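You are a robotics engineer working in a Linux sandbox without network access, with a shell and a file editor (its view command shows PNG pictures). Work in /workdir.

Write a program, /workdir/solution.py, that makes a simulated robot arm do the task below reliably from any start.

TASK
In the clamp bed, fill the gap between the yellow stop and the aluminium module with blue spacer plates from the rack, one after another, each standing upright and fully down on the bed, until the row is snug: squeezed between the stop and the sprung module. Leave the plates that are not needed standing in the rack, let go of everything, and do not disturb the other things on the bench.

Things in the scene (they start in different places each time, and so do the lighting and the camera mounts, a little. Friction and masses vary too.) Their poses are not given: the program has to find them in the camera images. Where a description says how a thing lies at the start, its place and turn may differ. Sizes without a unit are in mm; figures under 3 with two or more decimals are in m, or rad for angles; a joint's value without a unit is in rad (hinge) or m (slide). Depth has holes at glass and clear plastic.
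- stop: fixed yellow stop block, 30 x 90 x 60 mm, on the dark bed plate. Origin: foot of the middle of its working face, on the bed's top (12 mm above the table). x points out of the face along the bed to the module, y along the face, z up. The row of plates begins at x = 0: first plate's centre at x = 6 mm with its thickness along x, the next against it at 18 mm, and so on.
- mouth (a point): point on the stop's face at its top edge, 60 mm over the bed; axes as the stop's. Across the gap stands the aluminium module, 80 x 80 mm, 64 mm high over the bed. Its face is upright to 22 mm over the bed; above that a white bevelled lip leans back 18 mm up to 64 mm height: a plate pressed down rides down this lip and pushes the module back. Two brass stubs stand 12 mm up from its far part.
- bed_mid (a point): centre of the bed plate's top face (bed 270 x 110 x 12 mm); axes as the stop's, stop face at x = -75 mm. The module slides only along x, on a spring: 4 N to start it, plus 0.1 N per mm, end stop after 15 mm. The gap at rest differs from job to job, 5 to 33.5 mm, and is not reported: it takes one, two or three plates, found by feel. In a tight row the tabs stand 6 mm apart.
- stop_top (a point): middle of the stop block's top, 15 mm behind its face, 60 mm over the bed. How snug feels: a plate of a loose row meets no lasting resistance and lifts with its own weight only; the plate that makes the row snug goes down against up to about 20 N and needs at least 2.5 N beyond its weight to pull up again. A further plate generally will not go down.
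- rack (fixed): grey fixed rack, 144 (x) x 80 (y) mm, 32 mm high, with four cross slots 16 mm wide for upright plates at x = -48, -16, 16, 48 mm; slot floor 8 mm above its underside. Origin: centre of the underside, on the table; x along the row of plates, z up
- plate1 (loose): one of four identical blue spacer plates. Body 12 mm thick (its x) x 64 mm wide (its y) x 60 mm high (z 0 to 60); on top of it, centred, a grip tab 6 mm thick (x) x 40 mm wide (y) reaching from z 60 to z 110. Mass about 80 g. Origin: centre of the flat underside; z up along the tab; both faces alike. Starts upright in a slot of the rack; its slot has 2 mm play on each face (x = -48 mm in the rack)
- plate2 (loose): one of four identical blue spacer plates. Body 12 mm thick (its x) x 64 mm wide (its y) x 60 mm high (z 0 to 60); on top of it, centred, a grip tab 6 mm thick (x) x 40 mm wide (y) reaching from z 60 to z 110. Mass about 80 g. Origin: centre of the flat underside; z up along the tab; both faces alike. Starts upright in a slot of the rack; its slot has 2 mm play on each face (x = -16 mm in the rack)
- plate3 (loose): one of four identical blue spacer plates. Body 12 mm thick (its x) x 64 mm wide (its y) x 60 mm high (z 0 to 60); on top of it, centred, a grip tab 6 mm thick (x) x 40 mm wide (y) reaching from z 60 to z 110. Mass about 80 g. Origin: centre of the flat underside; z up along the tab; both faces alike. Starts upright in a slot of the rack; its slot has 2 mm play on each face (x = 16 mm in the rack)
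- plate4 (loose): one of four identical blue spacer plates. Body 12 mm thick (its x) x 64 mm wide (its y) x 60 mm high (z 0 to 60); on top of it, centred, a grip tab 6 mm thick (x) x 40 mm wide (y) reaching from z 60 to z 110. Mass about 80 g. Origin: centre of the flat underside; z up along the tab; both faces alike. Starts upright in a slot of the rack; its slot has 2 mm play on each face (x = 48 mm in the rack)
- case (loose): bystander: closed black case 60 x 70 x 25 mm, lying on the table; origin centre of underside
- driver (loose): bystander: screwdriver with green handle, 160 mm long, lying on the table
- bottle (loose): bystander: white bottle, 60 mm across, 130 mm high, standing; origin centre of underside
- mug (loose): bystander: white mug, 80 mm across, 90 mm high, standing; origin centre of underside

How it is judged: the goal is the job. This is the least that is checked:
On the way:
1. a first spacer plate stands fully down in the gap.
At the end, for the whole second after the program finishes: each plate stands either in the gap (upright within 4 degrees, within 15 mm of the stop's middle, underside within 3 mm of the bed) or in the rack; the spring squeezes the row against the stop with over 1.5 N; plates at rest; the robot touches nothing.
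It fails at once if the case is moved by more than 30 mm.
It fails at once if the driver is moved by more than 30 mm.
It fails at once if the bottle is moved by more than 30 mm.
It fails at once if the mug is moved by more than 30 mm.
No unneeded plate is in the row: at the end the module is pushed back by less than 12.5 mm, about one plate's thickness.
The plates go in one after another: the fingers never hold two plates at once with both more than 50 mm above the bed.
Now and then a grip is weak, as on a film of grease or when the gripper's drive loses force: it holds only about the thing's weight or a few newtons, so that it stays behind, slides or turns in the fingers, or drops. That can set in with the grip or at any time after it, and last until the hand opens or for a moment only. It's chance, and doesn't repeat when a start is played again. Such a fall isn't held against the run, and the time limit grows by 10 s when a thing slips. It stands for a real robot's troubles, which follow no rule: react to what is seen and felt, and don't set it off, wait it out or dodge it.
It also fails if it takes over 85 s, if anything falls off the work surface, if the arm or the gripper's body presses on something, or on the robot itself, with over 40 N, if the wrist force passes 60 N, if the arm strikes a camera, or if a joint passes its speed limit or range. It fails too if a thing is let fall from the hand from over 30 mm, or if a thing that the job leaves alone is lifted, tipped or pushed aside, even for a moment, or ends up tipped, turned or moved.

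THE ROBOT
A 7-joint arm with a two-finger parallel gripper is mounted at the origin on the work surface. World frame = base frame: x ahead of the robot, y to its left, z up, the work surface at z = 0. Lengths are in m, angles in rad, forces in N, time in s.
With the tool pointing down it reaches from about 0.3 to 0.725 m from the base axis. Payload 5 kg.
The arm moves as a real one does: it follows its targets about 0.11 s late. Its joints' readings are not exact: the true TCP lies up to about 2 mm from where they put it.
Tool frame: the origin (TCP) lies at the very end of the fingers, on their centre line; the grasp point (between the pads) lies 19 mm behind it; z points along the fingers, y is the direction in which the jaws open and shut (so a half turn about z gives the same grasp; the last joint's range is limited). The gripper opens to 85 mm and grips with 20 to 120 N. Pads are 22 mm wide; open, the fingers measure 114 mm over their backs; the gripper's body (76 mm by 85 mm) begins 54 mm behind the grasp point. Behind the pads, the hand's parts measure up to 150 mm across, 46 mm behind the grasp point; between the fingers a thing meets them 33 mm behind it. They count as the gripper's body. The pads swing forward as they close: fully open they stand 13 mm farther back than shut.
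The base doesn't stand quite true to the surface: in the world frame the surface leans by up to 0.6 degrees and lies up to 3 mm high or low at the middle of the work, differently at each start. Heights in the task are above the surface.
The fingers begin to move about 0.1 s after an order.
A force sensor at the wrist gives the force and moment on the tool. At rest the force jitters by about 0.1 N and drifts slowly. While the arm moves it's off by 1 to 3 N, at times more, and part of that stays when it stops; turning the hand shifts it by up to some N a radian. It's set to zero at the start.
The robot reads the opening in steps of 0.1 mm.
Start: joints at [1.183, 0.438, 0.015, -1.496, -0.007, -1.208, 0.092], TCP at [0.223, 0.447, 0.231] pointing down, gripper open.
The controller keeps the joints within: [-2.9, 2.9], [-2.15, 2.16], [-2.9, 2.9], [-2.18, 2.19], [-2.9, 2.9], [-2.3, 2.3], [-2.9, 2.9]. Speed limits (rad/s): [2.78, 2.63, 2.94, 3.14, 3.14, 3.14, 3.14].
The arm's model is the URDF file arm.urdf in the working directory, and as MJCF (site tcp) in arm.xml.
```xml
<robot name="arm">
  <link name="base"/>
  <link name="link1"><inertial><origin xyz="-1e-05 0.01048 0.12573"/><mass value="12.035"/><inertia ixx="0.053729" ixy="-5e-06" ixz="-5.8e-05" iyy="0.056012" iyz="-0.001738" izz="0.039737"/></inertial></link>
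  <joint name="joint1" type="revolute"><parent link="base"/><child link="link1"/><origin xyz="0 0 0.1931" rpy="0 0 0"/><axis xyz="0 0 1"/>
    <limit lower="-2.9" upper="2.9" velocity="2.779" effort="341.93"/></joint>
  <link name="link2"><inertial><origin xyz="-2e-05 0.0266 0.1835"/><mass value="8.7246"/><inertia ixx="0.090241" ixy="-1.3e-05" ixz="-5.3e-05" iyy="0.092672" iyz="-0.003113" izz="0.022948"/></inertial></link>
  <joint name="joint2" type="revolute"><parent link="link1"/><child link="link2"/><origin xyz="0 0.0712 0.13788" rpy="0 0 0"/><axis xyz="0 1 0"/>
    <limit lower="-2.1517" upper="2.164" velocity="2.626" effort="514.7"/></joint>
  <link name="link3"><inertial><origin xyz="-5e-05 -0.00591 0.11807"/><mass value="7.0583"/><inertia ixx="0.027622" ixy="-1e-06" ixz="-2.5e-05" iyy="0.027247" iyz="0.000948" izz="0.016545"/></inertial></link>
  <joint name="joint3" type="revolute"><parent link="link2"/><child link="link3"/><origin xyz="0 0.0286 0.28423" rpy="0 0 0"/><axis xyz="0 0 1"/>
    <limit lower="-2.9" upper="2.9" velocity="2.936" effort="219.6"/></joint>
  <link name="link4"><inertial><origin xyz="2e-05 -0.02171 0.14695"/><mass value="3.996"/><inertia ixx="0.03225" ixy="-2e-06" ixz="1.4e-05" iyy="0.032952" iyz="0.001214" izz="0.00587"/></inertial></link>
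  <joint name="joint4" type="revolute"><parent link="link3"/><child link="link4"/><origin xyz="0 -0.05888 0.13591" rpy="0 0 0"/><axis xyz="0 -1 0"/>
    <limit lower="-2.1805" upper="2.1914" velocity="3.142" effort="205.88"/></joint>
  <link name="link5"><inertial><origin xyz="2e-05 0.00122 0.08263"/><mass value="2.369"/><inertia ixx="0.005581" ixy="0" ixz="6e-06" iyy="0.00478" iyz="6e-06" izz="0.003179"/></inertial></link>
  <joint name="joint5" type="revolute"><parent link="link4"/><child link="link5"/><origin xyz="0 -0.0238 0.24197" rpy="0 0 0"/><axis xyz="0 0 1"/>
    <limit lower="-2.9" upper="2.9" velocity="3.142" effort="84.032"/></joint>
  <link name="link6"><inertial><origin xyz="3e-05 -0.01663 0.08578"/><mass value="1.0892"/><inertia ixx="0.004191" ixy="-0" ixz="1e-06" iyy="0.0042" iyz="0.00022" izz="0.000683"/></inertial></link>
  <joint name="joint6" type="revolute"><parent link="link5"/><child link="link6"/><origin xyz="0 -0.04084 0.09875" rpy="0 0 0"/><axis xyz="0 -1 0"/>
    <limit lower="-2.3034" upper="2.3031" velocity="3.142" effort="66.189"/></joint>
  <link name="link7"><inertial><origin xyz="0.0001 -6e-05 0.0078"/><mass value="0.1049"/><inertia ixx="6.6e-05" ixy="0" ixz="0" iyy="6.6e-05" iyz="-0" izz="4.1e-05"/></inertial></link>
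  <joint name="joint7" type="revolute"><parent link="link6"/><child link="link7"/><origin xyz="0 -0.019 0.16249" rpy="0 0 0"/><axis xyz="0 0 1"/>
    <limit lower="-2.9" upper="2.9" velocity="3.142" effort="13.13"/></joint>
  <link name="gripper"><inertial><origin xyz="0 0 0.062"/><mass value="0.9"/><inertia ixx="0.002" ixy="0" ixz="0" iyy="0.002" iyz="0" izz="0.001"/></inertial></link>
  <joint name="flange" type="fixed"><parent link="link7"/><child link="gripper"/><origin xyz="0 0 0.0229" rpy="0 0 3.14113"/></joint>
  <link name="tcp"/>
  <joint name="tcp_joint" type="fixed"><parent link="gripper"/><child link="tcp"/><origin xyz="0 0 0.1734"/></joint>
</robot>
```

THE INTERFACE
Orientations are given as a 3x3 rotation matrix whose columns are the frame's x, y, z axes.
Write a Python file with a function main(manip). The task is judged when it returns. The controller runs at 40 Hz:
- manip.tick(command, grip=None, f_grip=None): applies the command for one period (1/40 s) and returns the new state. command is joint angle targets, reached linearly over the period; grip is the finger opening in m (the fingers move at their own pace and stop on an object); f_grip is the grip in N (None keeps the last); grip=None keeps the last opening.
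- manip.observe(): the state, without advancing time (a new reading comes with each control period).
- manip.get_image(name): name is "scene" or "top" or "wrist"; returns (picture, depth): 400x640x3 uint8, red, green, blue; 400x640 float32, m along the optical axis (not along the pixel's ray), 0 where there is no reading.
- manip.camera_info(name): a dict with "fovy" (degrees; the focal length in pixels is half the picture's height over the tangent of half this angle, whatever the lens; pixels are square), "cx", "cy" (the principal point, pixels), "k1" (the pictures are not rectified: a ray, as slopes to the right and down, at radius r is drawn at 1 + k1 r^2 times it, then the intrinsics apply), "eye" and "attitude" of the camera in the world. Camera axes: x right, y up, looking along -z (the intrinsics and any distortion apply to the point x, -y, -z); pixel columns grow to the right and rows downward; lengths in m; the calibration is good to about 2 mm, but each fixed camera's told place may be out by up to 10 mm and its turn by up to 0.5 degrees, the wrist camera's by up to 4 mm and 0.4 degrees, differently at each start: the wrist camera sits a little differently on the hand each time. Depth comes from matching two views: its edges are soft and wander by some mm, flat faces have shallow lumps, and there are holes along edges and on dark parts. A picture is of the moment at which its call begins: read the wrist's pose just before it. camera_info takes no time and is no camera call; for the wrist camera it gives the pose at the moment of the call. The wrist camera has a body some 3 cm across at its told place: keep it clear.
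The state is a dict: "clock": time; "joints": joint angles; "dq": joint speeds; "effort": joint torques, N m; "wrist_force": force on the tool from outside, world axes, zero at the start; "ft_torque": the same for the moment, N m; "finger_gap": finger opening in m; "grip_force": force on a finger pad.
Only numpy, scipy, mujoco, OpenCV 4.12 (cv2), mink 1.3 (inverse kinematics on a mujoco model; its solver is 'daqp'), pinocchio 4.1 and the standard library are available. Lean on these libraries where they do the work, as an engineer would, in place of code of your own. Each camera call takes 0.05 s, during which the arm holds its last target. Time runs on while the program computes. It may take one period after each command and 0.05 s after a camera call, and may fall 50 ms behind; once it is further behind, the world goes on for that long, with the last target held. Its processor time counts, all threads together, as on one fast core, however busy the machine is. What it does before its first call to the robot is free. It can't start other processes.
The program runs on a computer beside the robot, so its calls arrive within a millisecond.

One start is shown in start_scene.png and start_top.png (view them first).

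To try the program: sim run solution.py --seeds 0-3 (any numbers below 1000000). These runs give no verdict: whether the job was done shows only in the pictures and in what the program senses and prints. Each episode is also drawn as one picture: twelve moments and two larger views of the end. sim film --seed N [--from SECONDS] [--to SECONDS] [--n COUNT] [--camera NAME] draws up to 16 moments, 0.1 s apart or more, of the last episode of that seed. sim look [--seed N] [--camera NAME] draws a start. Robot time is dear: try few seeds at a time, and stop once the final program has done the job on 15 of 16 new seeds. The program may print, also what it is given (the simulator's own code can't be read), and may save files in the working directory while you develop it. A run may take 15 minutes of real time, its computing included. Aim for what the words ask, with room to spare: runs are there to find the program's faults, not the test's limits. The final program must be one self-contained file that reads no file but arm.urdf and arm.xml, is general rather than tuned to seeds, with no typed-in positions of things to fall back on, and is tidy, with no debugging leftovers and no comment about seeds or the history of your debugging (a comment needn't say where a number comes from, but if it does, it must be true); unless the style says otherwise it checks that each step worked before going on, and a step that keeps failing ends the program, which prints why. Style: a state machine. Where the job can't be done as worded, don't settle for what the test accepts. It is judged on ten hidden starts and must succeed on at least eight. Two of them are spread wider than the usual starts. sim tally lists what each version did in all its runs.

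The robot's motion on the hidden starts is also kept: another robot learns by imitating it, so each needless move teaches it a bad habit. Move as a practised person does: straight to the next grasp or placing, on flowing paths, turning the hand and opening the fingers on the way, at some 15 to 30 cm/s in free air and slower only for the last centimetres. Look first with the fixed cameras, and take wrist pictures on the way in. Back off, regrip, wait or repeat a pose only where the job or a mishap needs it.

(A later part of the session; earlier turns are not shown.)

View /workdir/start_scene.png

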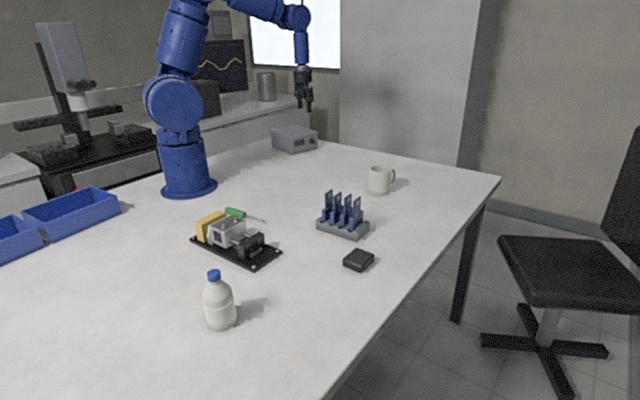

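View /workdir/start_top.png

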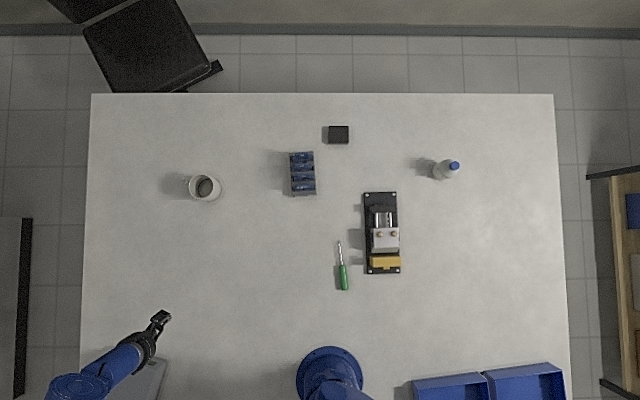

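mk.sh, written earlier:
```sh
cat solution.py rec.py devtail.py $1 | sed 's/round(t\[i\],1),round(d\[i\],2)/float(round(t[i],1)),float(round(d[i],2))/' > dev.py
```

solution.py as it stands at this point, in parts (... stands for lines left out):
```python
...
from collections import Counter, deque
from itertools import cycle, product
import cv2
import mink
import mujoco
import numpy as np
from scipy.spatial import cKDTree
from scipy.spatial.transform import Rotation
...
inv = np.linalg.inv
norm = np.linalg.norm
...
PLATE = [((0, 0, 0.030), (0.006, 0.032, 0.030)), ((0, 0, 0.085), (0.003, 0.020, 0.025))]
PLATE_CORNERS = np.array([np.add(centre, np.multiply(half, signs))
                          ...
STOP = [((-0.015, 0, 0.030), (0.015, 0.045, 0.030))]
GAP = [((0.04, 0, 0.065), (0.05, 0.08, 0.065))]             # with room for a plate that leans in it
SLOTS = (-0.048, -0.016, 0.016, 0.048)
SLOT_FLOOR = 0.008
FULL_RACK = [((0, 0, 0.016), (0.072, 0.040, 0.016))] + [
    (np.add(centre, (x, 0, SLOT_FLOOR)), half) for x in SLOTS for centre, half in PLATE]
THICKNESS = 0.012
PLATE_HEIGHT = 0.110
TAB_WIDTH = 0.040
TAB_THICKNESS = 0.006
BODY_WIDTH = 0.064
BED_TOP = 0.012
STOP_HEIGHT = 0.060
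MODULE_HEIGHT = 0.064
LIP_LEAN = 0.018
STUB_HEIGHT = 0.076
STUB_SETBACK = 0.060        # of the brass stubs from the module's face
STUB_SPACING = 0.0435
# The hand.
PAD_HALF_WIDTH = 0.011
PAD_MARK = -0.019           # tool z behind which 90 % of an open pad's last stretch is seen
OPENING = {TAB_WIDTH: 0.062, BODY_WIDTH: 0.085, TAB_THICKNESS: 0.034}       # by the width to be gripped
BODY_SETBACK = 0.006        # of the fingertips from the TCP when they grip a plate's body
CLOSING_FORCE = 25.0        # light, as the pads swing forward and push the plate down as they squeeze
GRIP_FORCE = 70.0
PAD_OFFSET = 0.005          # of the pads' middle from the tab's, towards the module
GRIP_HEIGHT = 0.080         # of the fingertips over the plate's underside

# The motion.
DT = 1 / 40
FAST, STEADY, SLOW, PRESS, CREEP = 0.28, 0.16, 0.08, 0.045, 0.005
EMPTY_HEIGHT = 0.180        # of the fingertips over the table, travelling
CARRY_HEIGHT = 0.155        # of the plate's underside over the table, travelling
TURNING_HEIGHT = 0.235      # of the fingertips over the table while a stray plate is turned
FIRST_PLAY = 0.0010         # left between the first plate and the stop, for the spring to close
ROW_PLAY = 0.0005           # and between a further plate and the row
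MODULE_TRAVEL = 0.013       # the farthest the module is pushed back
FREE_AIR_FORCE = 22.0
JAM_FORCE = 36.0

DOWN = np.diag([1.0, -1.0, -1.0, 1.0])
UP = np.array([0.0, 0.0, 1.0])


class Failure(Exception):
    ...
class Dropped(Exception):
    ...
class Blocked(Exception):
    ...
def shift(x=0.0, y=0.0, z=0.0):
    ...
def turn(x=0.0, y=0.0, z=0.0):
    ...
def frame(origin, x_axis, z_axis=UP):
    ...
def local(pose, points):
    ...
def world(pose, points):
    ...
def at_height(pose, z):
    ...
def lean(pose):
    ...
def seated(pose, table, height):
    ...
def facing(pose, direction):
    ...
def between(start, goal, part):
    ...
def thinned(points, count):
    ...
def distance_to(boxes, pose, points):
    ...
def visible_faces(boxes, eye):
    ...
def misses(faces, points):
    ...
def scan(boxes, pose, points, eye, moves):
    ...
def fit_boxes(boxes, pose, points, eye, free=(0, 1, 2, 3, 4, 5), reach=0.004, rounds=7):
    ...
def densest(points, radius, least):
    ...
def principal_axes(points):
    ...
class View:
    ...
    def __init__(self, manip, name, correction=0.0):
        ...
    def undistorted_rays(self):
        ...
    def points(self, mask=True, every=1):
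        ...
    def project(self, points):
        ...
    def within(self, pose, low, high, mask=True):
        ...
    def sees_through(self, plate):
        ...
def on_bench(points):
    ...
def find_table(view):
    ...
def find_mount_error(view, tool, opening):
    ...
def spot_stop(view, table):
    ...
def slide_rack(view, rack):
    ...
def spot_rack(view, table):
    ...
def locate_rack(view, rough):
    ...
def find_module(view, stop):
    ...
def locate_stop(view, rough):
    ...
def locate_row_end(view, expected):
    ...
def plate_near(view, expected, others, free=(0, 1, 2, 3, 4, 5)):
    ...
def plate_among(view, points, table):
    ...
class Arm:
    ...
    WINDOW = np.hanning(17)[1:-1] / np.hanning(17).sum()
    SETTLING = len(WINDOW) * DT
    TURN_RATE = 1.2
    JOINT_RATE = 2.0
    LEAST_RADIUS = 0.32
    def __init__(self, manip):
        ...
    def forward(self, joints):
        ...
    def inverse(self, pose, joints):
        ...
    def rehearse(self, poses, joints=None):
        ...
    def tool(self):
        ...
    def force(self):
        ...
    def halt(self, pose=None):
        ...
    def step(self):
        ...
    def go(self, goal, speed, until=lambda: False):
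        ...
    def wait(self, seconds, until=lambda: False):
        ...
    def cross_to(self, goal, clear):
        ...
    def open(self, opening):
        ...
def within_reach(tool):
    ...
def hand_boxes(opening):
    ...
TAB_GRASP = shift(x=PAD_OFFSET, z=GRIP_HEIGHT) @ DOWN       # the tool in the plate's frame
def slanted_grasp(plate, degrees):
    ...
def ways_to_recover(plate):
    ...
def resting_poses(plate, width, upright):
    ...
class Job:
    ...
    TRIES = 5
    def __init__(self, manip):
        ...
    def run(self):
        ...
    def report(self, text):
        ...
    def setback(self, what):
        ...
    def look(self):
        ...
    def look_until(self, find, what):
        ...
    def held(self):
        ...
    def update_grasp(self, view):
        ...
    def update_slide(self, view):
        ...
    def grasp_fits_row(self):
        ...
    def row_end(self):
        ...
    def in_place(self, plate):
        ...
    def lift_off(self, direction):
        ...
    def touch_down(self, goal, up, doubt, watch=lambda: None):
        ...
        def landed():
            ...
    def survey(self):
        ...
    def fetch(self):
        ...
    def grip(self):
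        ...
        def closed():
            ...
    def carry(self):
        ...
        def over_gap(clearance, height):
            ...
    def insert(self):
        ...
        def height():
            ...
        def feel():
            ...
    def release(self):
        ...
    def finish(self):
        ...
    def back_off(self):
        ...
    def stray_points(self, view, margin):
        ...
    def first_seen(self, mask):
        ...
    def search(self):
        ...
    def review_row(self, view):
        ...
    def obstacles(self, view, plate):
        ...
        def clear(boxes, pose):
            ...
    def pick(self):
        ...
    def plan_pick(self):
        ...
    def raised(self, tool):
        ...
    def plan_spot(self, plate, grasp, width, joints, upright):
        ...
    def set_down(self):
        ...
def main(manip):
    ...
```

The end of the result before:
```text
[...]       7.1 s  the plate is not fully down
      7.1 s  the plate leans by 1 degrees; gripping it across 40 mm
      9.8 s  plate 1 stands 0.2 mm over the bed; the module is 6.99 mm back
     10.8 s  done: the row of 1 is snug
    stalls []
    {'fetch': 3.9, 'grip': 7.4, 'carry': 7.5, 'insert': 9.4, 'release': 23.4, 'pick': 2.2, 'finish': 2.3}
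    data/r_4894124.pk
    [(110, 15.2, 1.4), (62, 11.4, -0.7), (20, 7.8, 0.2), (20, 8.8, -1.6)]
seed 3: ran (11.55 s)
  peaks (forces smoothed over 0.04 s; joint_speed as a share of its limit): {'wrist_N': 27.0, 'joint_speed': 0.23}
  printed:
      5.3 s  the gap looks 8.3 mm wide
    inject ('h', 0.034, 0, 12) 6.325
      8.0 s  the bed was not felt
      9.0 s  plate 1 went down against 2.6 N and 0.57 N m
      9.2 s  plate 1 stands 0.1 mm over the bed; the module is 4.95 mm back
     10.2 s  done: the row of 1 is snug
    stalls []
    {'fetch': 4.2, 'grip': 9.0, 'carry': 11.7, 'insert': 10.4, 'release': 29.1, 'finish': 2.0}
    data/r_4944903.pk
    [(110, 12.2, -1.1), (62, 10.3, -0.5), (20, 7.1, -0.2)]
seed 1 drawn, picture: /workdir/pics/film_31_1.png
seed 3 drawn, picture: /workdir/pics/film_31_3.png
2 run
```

```bash
cd /workdir; sed -n '440,800p' solution.py
```

```bash
cd /workdir; sed -n '800,1200p' solution.py; awk 'length>120' solution.py | wc -l
```

```text
# ---------------------------------------------------------------- motion

class Arm:
    """Streams tool poses to the robot and watches the grip and the wrist force.

    An aim runs along straight legs at constant speed. The robot is given the aim's moving
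    average, which rounds the corners and ramps the speed.
    """

    WINDOW = np.hanning(17)[1:-1] / np.hanning(17).sum()
    SETTLING = len(WINDOW) * DT
    TURN_RATE = 1.2
    JOINT_RATE = 2.0
    LEAST_RADIUS = 0.32

    def __init__(self, manip):
        self.manip = manip
        self.state = manip.observe()
        self.model = mujoco.MjModel.from_xml_path("arm.xml")
        self.data = mujoco.MjData(self.model)
        self.joints = self.state["joints"].copy()
        self.solver = mink.Configuration(self.model, self.joints)
        self.reach = mink.FrameTask("tcp", "site", position_cost=1.0, orientation_cost=0.3)
        self.posture = mink.PostureTask(self.model, cost=[0, 0, 1e-3, 0, 0, 0, 0])
        self.posture.set_target(np.zeros(7))
        self.limits = [mink.ConfigurationLimit(self.model, min_distance_from_limits=0.05)]
        self.trail = deque(maxlen=len(self.WINDOW))
        self.halt(self.tool)
        self.opening = None
        self.squeeze = CLOSING_FORCE
        self.held_width = None
        self.force_limit = FREE_AIR_FORCE

    def forward(self, joints):
        self.data.qpos[:] = joints
        mujoco.mj_kinematics(self.model, self.data)
        pose = shift(*self.data.site("tcp").xpos)
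        pose[:3, :3] = self.data.site("tcp").xmat.reshape(3, 3)
        return pose

    def inverse(self, pose, joints):
        self.solver.update(joints)
        self.reach.set_target(mink.SE3.from_matrix(pose))
        for _ in range(2):
            step = mink.solve_ik(self.solver, [self.reach, self.posture], 1.0, "daqp", 1e-5, limits=self.limits)
            self.solver.integrate_inplace(step, 1.0)
        return self.solver.q

    def rehearse(self, poses, joints=None):
        """The joints after taking the tool from joints through the poses; None if they cannot do it."""
        joints = self.joints if joints is None else joints
        for goal in poses:
            start = self.forward(joints)
            for part in np.linspace(0, 1, 11)[1:]:
                pose = between(start, goal, part)
                last, joints = joints, self.inverse(pose, joints)
                if np.abs(joints - last).max() > 0.5 or np.abs(self.forward(joints) - pose).max() > 0.01:
                    return None
        return joints

    @property
    def tool(self):
        return self.forward(self.state["joints"])

    @property
    def force(self):
        return self.state["wrist_force"]

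    def halt(self, pose=None):
        """Give up the rest of the move and stay at pose, by default the last one commanded."""
        self.aim = self.command = self.command if pose is None else pose
        self.trail.extend([self.aim] * self.trail.maxlen)

    def step(self):
        self.trail.append(self.aim)
        mean = np.tensordot(self.WINDOW, np.array(self.trail), 1)
        self.command = frame(mean[:3, 3], mean[:3, 0], mean[:3, 2])
        move = self.inverse(self.command, self.joints) - self.joints
        move /= max(1.0, np.abs(move).max() / (self.JOINT_RATE * DT))
        self.joints = self.joints + move
        self.state = self.manip.tick(self.joints, grip=self.opening, f_grip=self.squeeze)
        if self.held_width is not None and self.state["finger_gap"] < 0.7 * self.held_width:
            raise Dropped
        if norm(self.force) > self.force_limit:
            raise Blocked

    def go(self, goal, speed, until=lambda: False):
        """Run the aim to goal; the arm is still on its way then. Returns whether until ended it."""
        start = self.aim
        swing = Rotation.from_matrix(goal[:3, :3] @ start[:3, :3].T).magnitude()
        duration = max(norm(goal[:3, 3] - start[:3, 3]) / speed, swing / self.TURN_RATE)
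        least = min(self.LEAST_RADIUS, norm(start[:2, 3]), norm(goal[:2, 3]))
        for part in np.linspace(0, 1, max(1, round(duration / DT)) + 1)[1:]:
            self.aim = between(start, goal, part)
            self.aim[:2, 3] *= max(1.0, least / norm(self.aim[:2, 3]))
            self.step()
            if until():
                return True
        return False

    def wait(self, seconds, until=lambda: False):
        """Let the arm close in on its aim. Returns whether until ended the wait."""
        for _ in range(round(seconds / DT)):
            self.step()
            if until():
                return True
        return False

    def cross_to(self, goal, clear):
        """Rise straight to the height clear, then curve over to goal at goal's height."""
        if self.aim[2, 3] < clear:
            self.go(at_height(self.aim, clear), FAST)
        climb = goal[2, 3] - self.aim[2, 3]
        span = norm(goal[:2, 3] - self.aim[:2, 3])
        if 0 < climb < span:
            self.go(at_height(between(self.aim, goal, climb / span), goal[2, 3]), FAST)
        self.go(goal, FAST)

    def open(self, opening):
        """Open the fingers and wait until they are clear of what they held."""
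        self.opening, self.held_width, self.force_limit = opening, None, np.inf
        if not self.wait(1.0, lambda: self.state["finger_gap"] > opening - 0.012):
            raise Failure("the fingers do not open")
        self.force_limit = FREE_AIR_FORCE


def within_reach(tool):
    """A quick test: whether the wrist's centre is at a workable distance from the shoulder."""
    return 0.40 < norm(world(tool, np.array([0, 0, -0.359])) - (0, 0, 0.331)) < 0.755


def hand_boxes(opening):
    """The hand, the wrist camera and the wrist in the tool frame, with a margin."""
    fingers = [((0, side * (opening / 2 + 0.007), -0.028), (0.011, 0.008, 0.021)) for side in (1, -1)]
    return fingers + [((0, 0, -0.080), (0.024, 0.078, 0.028)), ((0, 0, -0.135), (0.048, 0.048, 0.065)),
                      ((0.065, 0, -0.143), (0.027, 0.027, 0.027)), ((0, 0, -0.290), (0.060, 0.060, 0.100))]


# ---------------------------------------------------------------- the job

TAB_GRASP = shift(x=PAD_OFFSET, z=GRIP_HEIGHT) @ DOWN       # the tool in the plate's frame


def slanted_grasp(plate, degrees):
    """(The tool in a fallen plate's frame, the width gripped), from above at this angle to the tab."""
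    if abs(plate[2, 0]) > abs(plate[2, 1]):
        # It lies flat: across the body, with the pads' leading corner short of the lower face.
        slant = np.radians(degrees) * np.sign(plate[2, 0])
        depth = (0.0025 - PAD_HALF_WIDTH * np.cos(slant)) / abs(np.sin(slant)) + BODY_SETBACK
        return shift(z=0.042) @ turn(y=slant) @ DOWN @ shift(z=depth), BODY_WIDTH
    # It stands on its side: across the flat of the tab.
    slant = -np.radians(degrees) * np.sign(plate[2, 1])
    return shift(z=0.085) @ turn(x=slant) @ DOWN @ shift(z=0.008) @ turn(z=np.pi / 2), TAB_THICKNESS


def ways_to_recover(plate):
    """For a stray plate, best first: (the tool in its frame, the width gripped, what comes next).

    It is carried to the gap if its tab points up; else it is stood up; failing that it is
    first moved as it lies to a better place.
    """
    if lean(plate) < np.radians(45):
        yield TAB_GRASP, TAB_WIDTH, "carry"
        yield shift(z=0.012) @ TAB_GRASP, TAB_WIDTH, "carry"
    for purpose, slants in (("stand", (45, 55, 35, 25)), ("move", (90, 70, 110, 125, 50))):
        for degrees in slants:
            grasp, width = slanted_grasp(plate, degrees)
            yield grasp, width, purpose
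            yield grasp @ turn(z=np.pi), width, purpose


def resting_poses(plate, width, upright):
    """Poses on a level table at z = 0 near the plate, nearest first: upright, or lying as it does."""
    x_axis, y_axis = plate[:3, 0], plate[:3, 1]
    if upright:
        rest = frame((0, 0, 0), x_axis if width == TAB_THICKNESS else np.cross(y_axis, UP))
    elif width == BODY_WIDTH:
        rest = frame((0, 0, THICKNESS / 2), UP * np.sign(x_axis[2]), plate[:3, 2] * (1, 1, 0))
    else:
        rest = frame((0, 0, BODY_WIDTH / 2), x_axis * (1, 1, 0), plate[:3, 2] * (1, 1, 0))
    steps = np.arange(-0.24, 0.25, 0.04)
    for offset in sorted(product(steps, steps), key=norm):
        place = plate[:2, 3] + offset
        if place[0] > 0.25 and 0.38 < norm(place) < (0.66 if upright else 0.56):
            for swing in np.radians([0, 45, -45, 90, -90, 135, -135]):
                yield shift(*place) @ turn(z=swing) @ rest


class Job:
    """The state machine. Each state is a method that returns the next state."""

    TRIES = 5

    def __init__(self, manip):
        self.manip = manip
        self.arm = Arm(manip)
        self.spare = {}             # poses of the plates in the rack, by slot
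        self.row = []               # poses of the plates that are down in the gap
        self.plate = None           # pose of the plate being worked on, when last let go or seen
        self.grasp = None           # the tool in that plate's frame
        self.width = TAB_WIDTH      # of the part gripped
        self.spot = None            # where a stray plate is to be set down
        self.clear = None           # tests hand poses against the things round a stray plate
        self.rack_seen = self.stop_seen = False
        self.gap = None             # from the stop to the module at rest, seen from above the mouth
        self.rest = None            # the same, from the closest picture so far
        self.drift = np.eye(4)      # how the clamp seems to move between a high and a low picture
        self.seat = None            # where the plate being inserted is to stand
        self.room = None            # what that plate leaves of the gap; negative if it must push
        self.felt = False           # whether the plate being inserted has pushed on the module
        self.setbacks = Counter()

    def run(self):
        state = self.survey
        while state is not None:
            try:
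                state = state()
            except Dropped:
                self.setback("the plate slipped from the fingers")
                state = self.search
            except Blocked:
                self.setback("the hand was blocked")
                state = self.back_off

    # ---- helpers

    def report(self, text):
        print(f"{self.arm.state['clock']:5.1f} s  {text}")

    def setback(self, what):
        self.report(what)
        self.setbacks[what] += 1
        if self.setbacks[what] >= self.TRIES:
            raise Failure(f"{what}, {self.TRIES} times")

    def look(self):
        self.arm.state = self.manip.observe()
        return View(self.manip, "wrist", self.arm.tool[:3, :3] @ self.mount_error)

    def look_until(self, find, what):
        """What find makes of a picture taken on the move or, failing that, at rest and from the sides."""
        start = self.arm.aim
        for aside in cycle((0.0, 0.035, -0.035)):
            view = self.look()
            found = find(view)
            if found is not None:
                return view, found
            self.setback(f"{what} was not made out")
            self.arm.go(start @ shift(y=aside), STEADY)
            self.arm.wait(Arm.SETTLING)

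    @property
    def held(self):
        """The pose of the plate in the hand."""
        return self.arm.tool @ inv(self.grasp)

    def update_grasp(self, view):
        """Measure how the plate sits in the hand."""
        free = (1, 2, 3) if self.width == TAB_THICKNESS else (0, 2, 4, 5)
        plate = plate_near(view, self.held, self.row, free)
        if plate is None and view.sees_through(self.held) > 0.3:
            points = view.within(self.arm.tool, (-0.11, -0.035, -0.05), (0.11, 0.035, 0.1), view.blue)
            plate = plate_among(view, points, self.table) if len(points) > 300 else None
            plate = plate if plate is None else facing(plate, self.held[:3, 0])
        if plate is not None:
            self.grasp = inv(plate) @ self.arm.tool

    def update_slide(self, view):
        """Measure only how far the plate has slid along the fingers, as it may be bent aside by now."""
        plate = plate_near(view, self.held, self.row, free=(0, 2, 4, 5))
        if plate is not None:
            self.grasp = shift(z=-local(self.held, plate[:3, 3])[2]) @ self.grasp

    def grasp_fits_row(self):
        """Whether the plate hangs straight enough, and the pads will miss the neighbouring tab."""
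        pad_edge = world(self.grasp, np.array([(-PAD_HALF_WIDTH, 0, 0), (-PAD_HALF_WIDTH, 0, -0.03)]))
        return lean(self.grasp @ DOWN) < np.radians(12) and (not self.row or pad_edge[:, 0].min() > -0.0085)

    def row_end(self):
        """Where the free face of the row should be; the stop's frame while the row is empty."""
        x = local(self.stop, self.row[-1][:3, 3])[0] + THICKNESS / 2 if self.row else 0
        return self.stop @ shift(x)

    def in_place(self, plate):
        """Whether a plate stands upright in the gap at the end of the row, at whatever height."""
        plate = inv(self.row_end()) @ plate
        x, y, z = plate[:3, 3]
        return (self.seat is not None and lean(plate) < np.radians(3.5) and abs(plate[0, 0]) > np.cos(np.radians(5))
                and abs(x - THICKNESS / 2 - 0.001) < 0.003 and abs(y) < 0.008 and z < 0.05)

    def lift_off(self, direction):
        """Draw the plate from its support, and tighten the grip once it is free to give way."""
        self.arm.go(shift(*0.04 * direction) @ self.arm.aim, STEADY)
        self.arm.squeeze = GRIP_FORCE
        self.arm.go(shift(z=0.025) @ self.arm.aim, FAST)
        self.arm.force_limit = FREE_AIR_FORCE

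    def touch_down(self, goal, up, doubt, watch=lambda: None):
        """Lower the held plate to the pose goal, creeping from doubt above it; whether it was felt to land."""
        pushes = []

        def landed():
            watch()
            height = (self.held[:3, 3] - goal[:3, 3]) @ up
            if height < 0.018:
                pushes.append(self.arm.force @ up)
            return height < doubt + 0.006 and pushes[-1] > np.median(pushes) + 3.5

        self.arm.force_limit = JAM_FORCE
        felt = (self.arm.go(shift(*doubt * up) @ goal @ self.grasp, PRESS, landed)
                or self.arm.go(shift(*-(doubt + 0.002) * up) @ goal @ self.grasp, CREEP, landed))
        self.arm.halt()
        return felt

    # ---- states

    def survey(self):
        """Find the stop and the rack with the top camera, and calibrate the wrist camera."""
        view = View(self.manip, "top")
        self.table = find_table(view)
        self.stop, self.rack = spot_stop(view, self.table), spot_rack(view, self.table)
        if self.stop is None or self.rack is None:
            self.setback("the stop or the rack was not found")
            return self.survey
        self.overview, self.overview_table = view, self.table
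        self.overview_rack = self.rack = facing(self.rack, self.stop[:3, 0])
        self.spare = {x: self.rack @ shift(x, 0, SLOT_FLOOR) for x in SLOTS}
        self.mount_error = find_mount_error(View(self.manip, "wrist"), self.arm.tool, self.arm.state["finger_gap"])
        return self.fetch

    def fetch(self):
        """Go to the plate in the rack that is nearest the gap."""
        if len(self.spare) + len(self.row) < len(SLOTS):
            return self.search
        if len(self.spare) < 2:
            raise Failure("three plates have not made the row snug")
        slot = min(self.spare, key=lambda x: norm(self.spare[x][:3, 3] - self.stop[:3, 3]))
        self.grasp, self.width, self.arm.opening = TAB_GRASP, TAB_WIDTH, OPENING[TAB_WIDTH]
        hover = at_height(self.spare[slot] @ self.grasp, self.rack[2, 3] + EMPTY_HEIGHT)
        self.arm.cross_to(hover, self.stop[2, 3] + PLATE_HEIGHT + 0.025)
        if not self.rack_seen:
            _, self.rack = self.look_until(lambda view: locate_rack(view, self.rack), "the rack")
            self.spare = {x: self.rack @ shift(x, 0, SLOT_FLOOR) for x in SLOTS}
            self.rack_seen = True
        self.plate = self.spare.pop(slot)
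        self.arm.go(self.plate @ shift(z=0.068) @ self.grasp, FAST)
        self.arm.go(self.plate @ shift(z=0.010) @ self.grasp, STEADY)
        self.arm.go(self.plate @ self.grasp, SLOW)
        self.arm.wait(Arm.SETTLING - 0.05)
        return self.grip

    def grip(self):
        """Close the fingers and check that the plate is between them."""
        arm = self.arm
        gaps = deque(maxlen=3)

        def closed():
            gaps.append(arm.state["finger_gap"])
            return len(gaps) == 3 and np.ptp(gaps) < 0.0004 and gaps[-1] < self.width + 0.004

        arm.opening, arm.squeeze, arm.force_limit = 0.0, CLOSING_FORCE, JAM_FORCE
```

```text
        arm.opening, arm.squeeze, arm.force_limit = 0.0, CLOSING_FORCE, JAM_FORCE
        arm.wait(1.0, closed)
        if abs(gaps[-1] - self.width) > 0.004:
            self.setback("the fingers missed the plate")
            return self.search
        arm.held_width = gaps[-1]
        self.grasp = inv(self.plate) @ arm.tool
        self.grasp[0 if self.width == TAB_THICKNESS else 1, 3] = 0      # the jaws centre the plate
        if self.spot is not None:
            return self.set_down
        if self.in_place(self.plate):
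            x, y, _ = local(self.stop, self.plate[:3, 3])
            self.seat = self.stop @ shift(x, y, self.drift[2, 3])
            return self.insert
        return self.carry

    def carry(self):
        """Lift the plate, take it over the gap and line it up with the end of the row."""
        arm = self.arm
        self.felt = False

        def over_gap(clearance, height):
            return self.row_end() @ shift(x=THICKNESS / 2 + clearance, z=height) @ self.grasp

        self.lift_off(self.held[:3, 2])
        arm.cross_to(over_gap(0.008, CARRY_HEIGHT - BED_TOP), self.rack[2, 3] + 0.12 + self.grasp[2, 3])
        if self.stop_seen:
            view = self.look()
        else:
            view, self.stop = self.look_until(lambda view: locate_stop(view, self.stop), "the stop")
            self.stop_seen = True
        self.update_grasp(view)
        if not self.grasp_fits_row():
            self.report("the plate has turned in the fingers")
            return self.set_down
        arm.go(over_gap(0.007, 0.125), FAST)
        arm.go(over_gap(0.003, 0.088), STEADY)

        view, end = self.look_until(lambda view: locate_row_end(view, self.row_end()), "the end of the row")
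        self.update_grasp(view)
        if not self.row:
            self.stop = end
        if self.gap is None:
            module = find_module(view, self.stop)
            if module is None:
                _, module = self.look_until(lambda view: find_module(view, self.stop), "the module")
            self.gap = self.rest = module[0]
            self.report(f"the gap looks {self.gap * 1000:.1f} mm wide")
        room = self.gap - local(self.stop, end[:3, 3])[0] - THICKNESS
        play = min(ROW_PLAY if self.row else FIRST_PLAY, room + MODULE_TRAVEL)
        self.seat, self.room = end @ self.drift @ shift(x=THICKNESS / 2 + play), room - play
        return self.insert

    def insert(self):
        """Lower the plate along the row and down the module's lip onto the bed, feeling for the spring."""
        arm, seat = self.arm, self.seat
        entry = np.clip((self.room + LIP_LEAN - 0.001) / 2, 0.0015, 0.003)
        samples = []

        def height():
            return local(seat, self.held[:3, 3])[2]

        def feel():
            samples.append((height(), arm.force @ seat[:3, 2], arm.state["ft_torque"] @ seat[:3, 1]))

        arm.force_limit = JAM_FORCE
        if height() > 0.002:
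            arm.squeeze = GRIP_FORCE
        if height() > STOP_HEIGHT:
            arm.go(seat @ shift(x=entry, z=0.070) @ self.grasp, STEADY, feel)
            arm.go(seat @ shift(x=entry, z=0.054) @ self.grasp, SLOW, feel)
            arm.go(seat @ shift(z=0.042) @ self.grasp, SLOW, feel)
            arm.go(seat @ shift(z=0.023) @ self.grasp, PRESS, feel)
            view = self.look()
            self.update_slide(view)
            if not self.row and self.room > -0.003:
                # The first plate is short of the lip yet, which gives a close view of the module at rest.
                module = find_module(view, self.stop)
                self.rest = self.rest if module is None else module[0]
        if not self.touch_down(seat, seat[:3, 2], 0.002, feel):
            self.report("the bed was not felt")
            self.update_slide(self.look())
            self.touch_down(seat, seat[:3, 2], 0.002, feel)

        heights, pushes, moments = np.array(samples).T
        free, low = (heights > 0.062) & (heights < 0.085), (heights > 0.003) & (heights < 0.02)
        if free.any() and low.any():
            drag = np.median(pushes[low]) - np.median(pushes[free])
            side_moment = np.median(moments[low]) - np.median(moments[free])
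            self.felt = drag > 1.5 or side_moment > 0.25
            self.report(f"plate {len(self.row) + 1} went down against {drag:.1f} N and {side_moment:.2f} N m")
        self.plate = self.held
        return self.release

    def release(self):
        """Let go, check that the plate is down, and see whether the module stays pushed back."""
        self.arm.open(OPENING[TAB_WIDTH])
        view = self.look()
        plate = plate_near(view, self.plate, self.row)
        if plate is None or not self.in_place(plate):
            self.setback("the plate does not stand in the row")
            return self.search
        height = local(find_table(view), plate[:3, 3])[2] - BED_TOP
        if height > 0.0015:
            self.setback("the plate is not fully down")
            self.plate = plate
            return self.pick
        self.row.append(plate)
        fills_gap = len(self.row) * THICKNESS > self.gap - 0.001
        module = find_module(view, self.stop)
        if module is None:
            return self.finish if fills_gap and self.felt else self.fetch
        pushed = module[0] - self.rest
        self.report(f"plate {len(self.row)} stands {height * 1000:.1f} mm over the bed; "
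                    f"the module is {pushed * 1000:.2f} mm back")
        if fills_gap and pushed > (0.00035 if self.felt else 0.001):
            return self.finish
        self.rest = module[0]
        self.drift = shift(self.rest - self.gap, 0, local(self.stop, plate[:3, 3])[2])
        return self.fetch

    def finish(self):
        """Take the hand clear of the row."""
        self.arm.go(at_height(self.arm.aim, self.stop[2, 3] + PLATE_HEIGHT + 0.04), STEADY)
        self.arm.wait(Arm.SETTLING + 0.1)
        self.report(f"done: the row of {len(self.row)} is snug")
        return None

    # ---- states for mishaps

    def back_off(self):
        """Retreat from an obstacle, then start the interrupted step again."""
        arm = self.arm
        arm.halt(arm.tool @ shift(z=-0.004))
        arm.force_limit = np.inf
        arm.go(arm.aim @ shift(z=-0.010), SLOW)
        arm.wait(0.2)
        arm.force_limit = JAM_FORCE
        if arm.held_width is not None:
            self.update_grasp(self.look())
            return self.carry if self.spot is None else self.set_down
        return self.search if len(self.spare) + len(self.row) < len(SLOTS) else self.fetch

    def stray_points(self, view, margin):
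        """Blue points that belong neither to the plates in place nor to what else is blue here."""
        points = thinned(on_bench(view.points(view.blue)), 6000)
        points = points[local(self.table, points)[:, 2] < 0.145]
        fixtures = self.first_seen(self.overview.blue)
        fixtures = fixtures[distance_to(FULL_RACK, self.rack, fixtures) > 0.015]
        if len(fixtures):
            points = points[cKDTree(fixtures).query(points, distance_upper_bound=0.025)[0] > 0.025]
        for plate in [*self.spare.values(), *self.row]:
            points = points[distance_to(PLATE, plate, points) > margin]
        return points

    def first_seen(self, mask):
        """What the top camera saw on the bench at the start, lined up with the wrist camera's findings."""
        points = on_bench(self.overview.points(mask))
        points = points[local(self.overview_table, points)[:, 2] > 0.008]
        return points + self.rack[:3, 3] - self.overview_rack[:3, 3]

    def search(self):
        """Rise to where the wrist camera has a view, and find the plate that is astray."""
        arm = self.arm
        arm.aim, self.spot = arm.command, None
        if self.width == TAB_WIDTH and arm.tool[2, 3] > self.rack[2, 3] + 0.125:
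            arm.opening, arm.held_width, arm.force_limit = OPENING[TAB_WIDTH], None, FREE_AIR_FORCE
        else:
            arm.open(OPENING[self.width])
        lookout = self.rack[2, 3] + EMPTY_HEIGHT
        if arm.aim[2, 3] < lookout:
            arm.go(at_height(arm.aim, lookout), FAST)
        if lean(arm.aim @ DOWN) > 0.1:
            arm.go(frame(arm.aim[:3, 3], self.stop[:3, 0]) @ DOWN, FAST)
        arm.opening = OPENING[TAB_WIDTH]
        arm.wait(Arm.SETTLING + 0.1)

        for attempt, (x, y) in enumerate([(0, 0), (0.03, 0.05), (-0.04, -0.05), (0, 0), (0, 0)]):
            view = self.look()
            self.table = find_table(view)
            self.review_row(view)
            strays = self.stray_points(view, 0.004)
            in_gap = strays[distance_to(GAP, self.stop, strays) == 0]
            group = densest(in_gap if len(in_gap) > 0.3 * len(strays) else strays, 0.075, 100)
            if group is not None:
                middle = group.mean(axis=0)
                if attempt or norm(middle[:2] - view.eye[:2]) < 0.15:
                    self.plate = plate_among(view, group, self.table)
                    if self.plate is not None:
                        self.clear = self.obstacles(view, self.plate)
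                        return self.pick
            else:
                groups = [densest(self.stray_points(View(self.manip, name), 0.02), 0.075, 30)
                          for name in ("scene", "top")]
                groups = [group for group in groups if group is not None]
                middle = max(groups, key=len).mean(axis=0) if groups else arm.aim[:3, 3]
            arm.go(frame((*middle[:2], lookout + 0.02), self.stop[:3, 0]) @ shift(x, y) @ DOWN, FAST)
            arm.wait(Arm.SETTLING)
        raise Failure("the lost plate was not found")

    def review_row(self, view):
        """Take the last plate off the books if its tab is seen to be gone from its place in the row."""
        if not self.row:
            return
        plate = self.row[-1]
        rows, columns, _ = view.project(world(plate, np.array([(0, y, PLATE_HEIGHT) for y in (-0.02, 0, 0.02)])))
        in_picture = np.abs(rows - 200).max() < 180 and np.abs(columns - 320).max() < 280
        if in_picture and view.depth[rows, columns].min() > 0.17:
            top = view.within(plate, (-0.004, -0.05, PLATE_HEIGHT - 0.003), (0.004, 0.05, PLATE_HEIGHT + 0.003))
            if len(top) < 30 or abs(local(self.stop, top)[:, 1].mean()) > 0.009:
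                self.report("a plate of the row has been knocked out of place")
                self.row.pop()

    def obstacles(self, view, plate):
        """A test of whether boxes at a pose keep clear of everything but the plate."""
        near = view.points(view.depth > 0.16, every=5)
        near = near[distance_to(PLATE, plate, near) > 0.004]
        near = near[distance_to(hand_boxes(self.arm.state["finger_gap"]), self.arm.tool, near) > 0.01]
        earlier = self.first_seen(True)
        earlier = earlier[distance_to(FULL_RACK, self.rack, earlier) > 0.012]
        known = [world(other, np.array([(0, y, z) for y in (-0.02, 0, 0.02) for z in (0.06, 0.085, 0.11)]))
                 for other in [*self.spare.values(), *self.row]]
        points = np.vstack([near, earlier, *known])
        tree = cKDTree(points[local(self.table, points)[:, 2] > 0.005])

        def clear(boxes, pose):
            return all(np.sum(distance_to([box], pose, tree.data[
                tree.query_ball_point(world(pose, np.array(box[0])), norm(box[1]))]) == 0) < 4 for box in boxes)
        return clear

    def pick(self):
        """Go to a plate that is not in its slot."""
        arm = self.arm
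        if lean(self.plate) < np.radians(45):
            self.plate = facing(self.plate, self.stop[:3, 0])
        if self.in_place(self.plate):
            self.grasp, self.width, route = TAB_GRASP, TAB_WIDTH, []
            if arm.aim[2, 3] > self.plate[2, 3] + PLATE_HEIGHT:
                route = [self.plate @ shift(z=0.06) @ TAB_GRASP]
        else:
            self.grasp, self.width, route, self.spot = self.plan_pick()
        self.report(f"the plate leans by {np.degrees(lean(self.plate)):.0f} degrees; "
                    f"gripping it across {self.width * 1000:.0f} mm")
        arm.opening = OPENING[self.width]
        if route:
            for pose in route:
                arm.go(pose, FAST)
            arm.go(self.plate @ self.grasp @ shift(z=-0.045), SLOW)
            view = self.look()
            plate = plate_near(view, self.plate, [*self.spare.values(), *self.row])
            if plate is None and view.sees_through(self.plate) > 0.3:
                self.setback("the plate has moved")
                return self.search
            self.plate = self.plate if plate is None else plate
            arm.go(self.plate @ self.grasp @ shift(z=-0.010), STEADY)
        arm.go(self.plate @ self.grasp, PRESS)
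        arm.wait(Arm.SETTLING)
        return self.grip

    def plan_pick(self):
        """The first workable way to recover the stray plate: grasp, width, route and spot to set it down."""
        for grasp, width, purpose in ways_to_recover(self.plate):
            goal = self.plate @ grasp
            near = goal @ shift(z=-0.06)
            over = at_height(near, max(near[2, 3], self.rack[2, 3] + EMPTY_HEIGHT))
            if lean(goal @ DOWN) > np.radians(58) or not all(
                    self.clear(hand_boxes(OPENING[width]), pose)
                    for pose in (goal, between(goal, near, 0.5), near, between(near, over, 0.5))):
                continue
            joints = self.arm.rehearse([over, near, goal, self.raised(goal)])
            if joints is None:
                continue
            if purpose == "carry":
                return grasp, width, [over, near], None
            spot = self.plan_spot(self.plate, grasp, width, joints, purpose == "stand")
            if spot is not None:
                return grasp, width, [over, near], spot
        raise Failure("the lost plate lies where the hand cannot get at it")

    def raised(self, tool):
        return at_height(tool, max(tool[2, 3], self.rack[2, 3] + TURNING_HEIGHT))

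    def plan_spot(self, plate, grasp, width, joints, upright):
        """A free pose on the table, reachable from joints, in which the plate can be gripped afresh; or None."""
        room = [((0, 0, 0.06), (0.045, 0.06, 0.085))]
        rehearsals = 0
        for rest in resting_poses(plate, width, upright):
            spot = self.table @ rest
            hands = [spot @ grasp, spot @ (TAB_GRASP if upright else slanted_grasp(spot, 45)[0])]
            if (all(within_reach(hand) and within_reach(hand @ shift(z=-0.06)) for hand in hands)
                    and self.clear(room, spot)
                    and all(self.clear(hand_boxes(OPENING[width]), hand @ shift(z=z))
                            for hand in hands for z in (0, -0.06))):
                if self.arm.rehearse([self.raised(hands[0]), hands[0]], joints) is not None:
                    return spot
                rehearsals += 1
                if rehearsals > 20:
                    break
        return None

    def set_down(self):
        """Put the plate on its spot on the table and let go, to grip it afresh."""
        arm = self.arm
        self.setback("the plate needs a new grip")
        if self.spot is None:
            arm.wait(Arm.SETTLING)
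            view = self.look()
            self.table = find_table(view)
            self.clear = self.obstacles(view, self.held)
            self.spot = self.plan_spot(self.held, self.grasp, self.width, arm.joints, upright=True)
            if self.spot is None:
                raise Failure("there is no free spot on which to stand the plate")
        else:
            self.lift_off(UP)
        arm.go(self.raised(arm.aim), FAST)
        arm.go(self.raised(self.spot @ self.grasp), FAST)
        arm.go(shift(z=0.04) @ self.spot @ self.grasp, STEADY)
        view = self.look()
        self.update_grasp(view)
        spot = shift(z=local(self.table, self.spot[:3, 3])[2] - local(find_table(view), self.spot[:3, 3])[2]) @ self.spot
        arm.go(shift(z=0.02) @ spot @ self.grasp, SLOW)
        self.touch_down(spot, UP, 0.004)
        self.plate = self.held
        arm.open(OPENING[self.width])
        arm.go(arm.aim @ shift(z=-0.06), STEADY)
        if lean(spot) < np.radians(45):
            arm.go(at_height(arm.aim, spot[2, 3] + EMPTY_HEIGHT), FAST)
            arm.go(at_height(facing(spot, self.stop[:3, 0]) @ TAB_GRASP, spot[2, 3] + EMPTY_HEIGHT), FAST)
        return self.search


def main(manip):
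    try:
        Job(manip).run()
    except Failure as reason:
        print(f"stopped: {reason}")
1
```

```bash
cd /workdir; python - <<'E'
s=open('solution.py').read()
def R(a,b,n=1):
    global s
    assert s.count(a)>=1,a
    s=s.replace(a,b)
R('PAD_OFFSET = 0.005 ','PAD_OFFSET = 0.006 ')
R('pad_edge[:, 0].min() > -0.0085','pad_edge[:, 0].min() > -0.009')
R('pushed > (0.00035 if self.felt else 0.001)','pushed > (SNUG_IF_FELT if self.felt else SNUG_IF_SEEN)')
R('FREE_AIR_FORCE = ','''SNUG_IF_FELT = 0.00025      # how far the module must stay back in a snug row, if it was felt to push
SNUG_IF_SEEN = 0.001        # and if it was not
FREE_AIR_FORCE = ''') if False else None
R('''FREE_AIR_FORCE = 22.0''','''SNUG_IF_FELT = 0.00025      # how far the module must stay back in a snug row, if it was felt to push
SNUG_IF_SEEN = 0.001        # and if it was not
FREE_AIR_FORCE = 22.0''')
R('''                # The first plate is short of the lip yet, which gives a close view of the module at rest.
                module = find_module(view, self.stop)
                self.rest = self.rest if module is None else module[0]
''','''                # The module is still at rest. Its seeming drift so far goes on for the last third of the way.
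                module = find_module(view, self.stop)
                self.rest = self.rest if module is None else module[0] + (module[0] - self.gap) / 3
''')
R("for the last third of the way","over the rest of the descent")
R('''        spot = shift(z=local(self.table, self.spot[:3, 3])[2] - local(find_table(view), self.spot[:3, 3])[2]) @ self.spot
''','''        place = self.spot[:3, 3]
        spot = shift(z=local(self.table, place)[2] - local(find_table(view), place)[2]) @ self.spot
''')
R('''        self.spare = {}  ''','''        self.table = self.stop = self.rack = None       # best poses so far
        self.overview = self.overview_table = self.overview_rack = None     # as the top camera first saw them
        self.mount_error = None     # of the wrist camera, in the tool frame
        self.spare = {}  ''')
R("# the same, from the closest picture so far","# the same, as a picture from the foot of the gap shows it")
open('solution.py','w').write(s)
E
cat > h.py <<'E'

def HOOK(job,m):
    # test harness: has the first plate set down leaning, so that it topples flat
    rng=np.random.default_rng(int(abs(m.camera_info("top")["eye"][0])*1e7))
    st=dict(a=0,b=0); fits,plan=job.grasp_fits_row,job.plan_spot
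    def f():
        st['a']+=1; return st['a']>1 and fits()
    def p(*a,**k):
        r=plan(*a,**k); st['b']+=1
        return shift(z=.0015)@r@turn(y=rng.choice([-.24,.24])) if st['b']==1 else r
    job.grasp_fits_row,job.plan_spot=f,p
E
sh mk.sh h.py; sim run dev.py --seeds 1,3,6
```

```text
seed 1: stopped at 13.90 s: the arm or the gripper's body pressed on something with over 40 N (13.9 s)
  peaks (forces smoothed over 0.04 s; joint_speed as a share of its limit): {'wrist_N': 58.13, 'joint_speed': 0.77}
  printed:
      4.9 s  the plate has turned in the fingers
      4.9 s  the plate needs a new grip
seed 3: ran (34.49 s, 0.07 s of it while the program computed)
  peaks (forces smoothed over 0.04 s; joint_speed as a share of its limit): {'wrist_N': 17.49, 'joint_speed': 0.5}
  printed:
      5.0 s  the plate has turned in the fingers
      5.0 s  the plate needs a new grip
     14.2 s  the plate leans by 44 degrees; gripping it across 64 mm
     17.1 s  the plate needs a new grip
     24.7 s  the plate leans by 2 degrees; gripping it across 40 mm
     29.8 s  the gap looks 8.8 mm wide
     32.0 s  plate 1 went down against 4.7 N and -0.36 N m
     32.2 s  plate 1 stands -0.1 mm over the bed; the module is 4.39 mm back
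     33.2 s  done: the row of 1 is snug
    stalls [('pick', 24.7, 0.14)]
    {'fetch': 4.2, 'grip': 11.0, 'carry': 12.2, 'set_down': 14.1, 'search': 4.0, 'pick': 4.6, 'insert': 12.0, 'release': 18.1, 'finish': 2.7}
    data/r_4944903.pk
    [(110, 11.0, -2.0), (62, 9.4, -0.1), (20, 6.1, -0.7)]
seed 6: ran (1.55 s)
  peaks (forces smoothed over 0.04 s; joint_speed as a share of its limit): {'wrist_N': 0.02, 'joint_speed': 0.0}
  printed:
      0.0 s  the stop or the rack was not found
      0.0 s  the stop or the rack was not found
      0.0 s  the stop or the rack was not found
      0.0 s  the stop or the rack was not found
      0.0 s  the stop or the rack was not found
    stopped: the stop or the rack was not found, 5 times
    stalls []
    {}
    data/r_5254000.pk
    []
seed 1 drawn, picture: /workdir/pics/film_34_1.png
seed 3 drawn, picture: /workdir/pics/film_34_3.png
3 run
```

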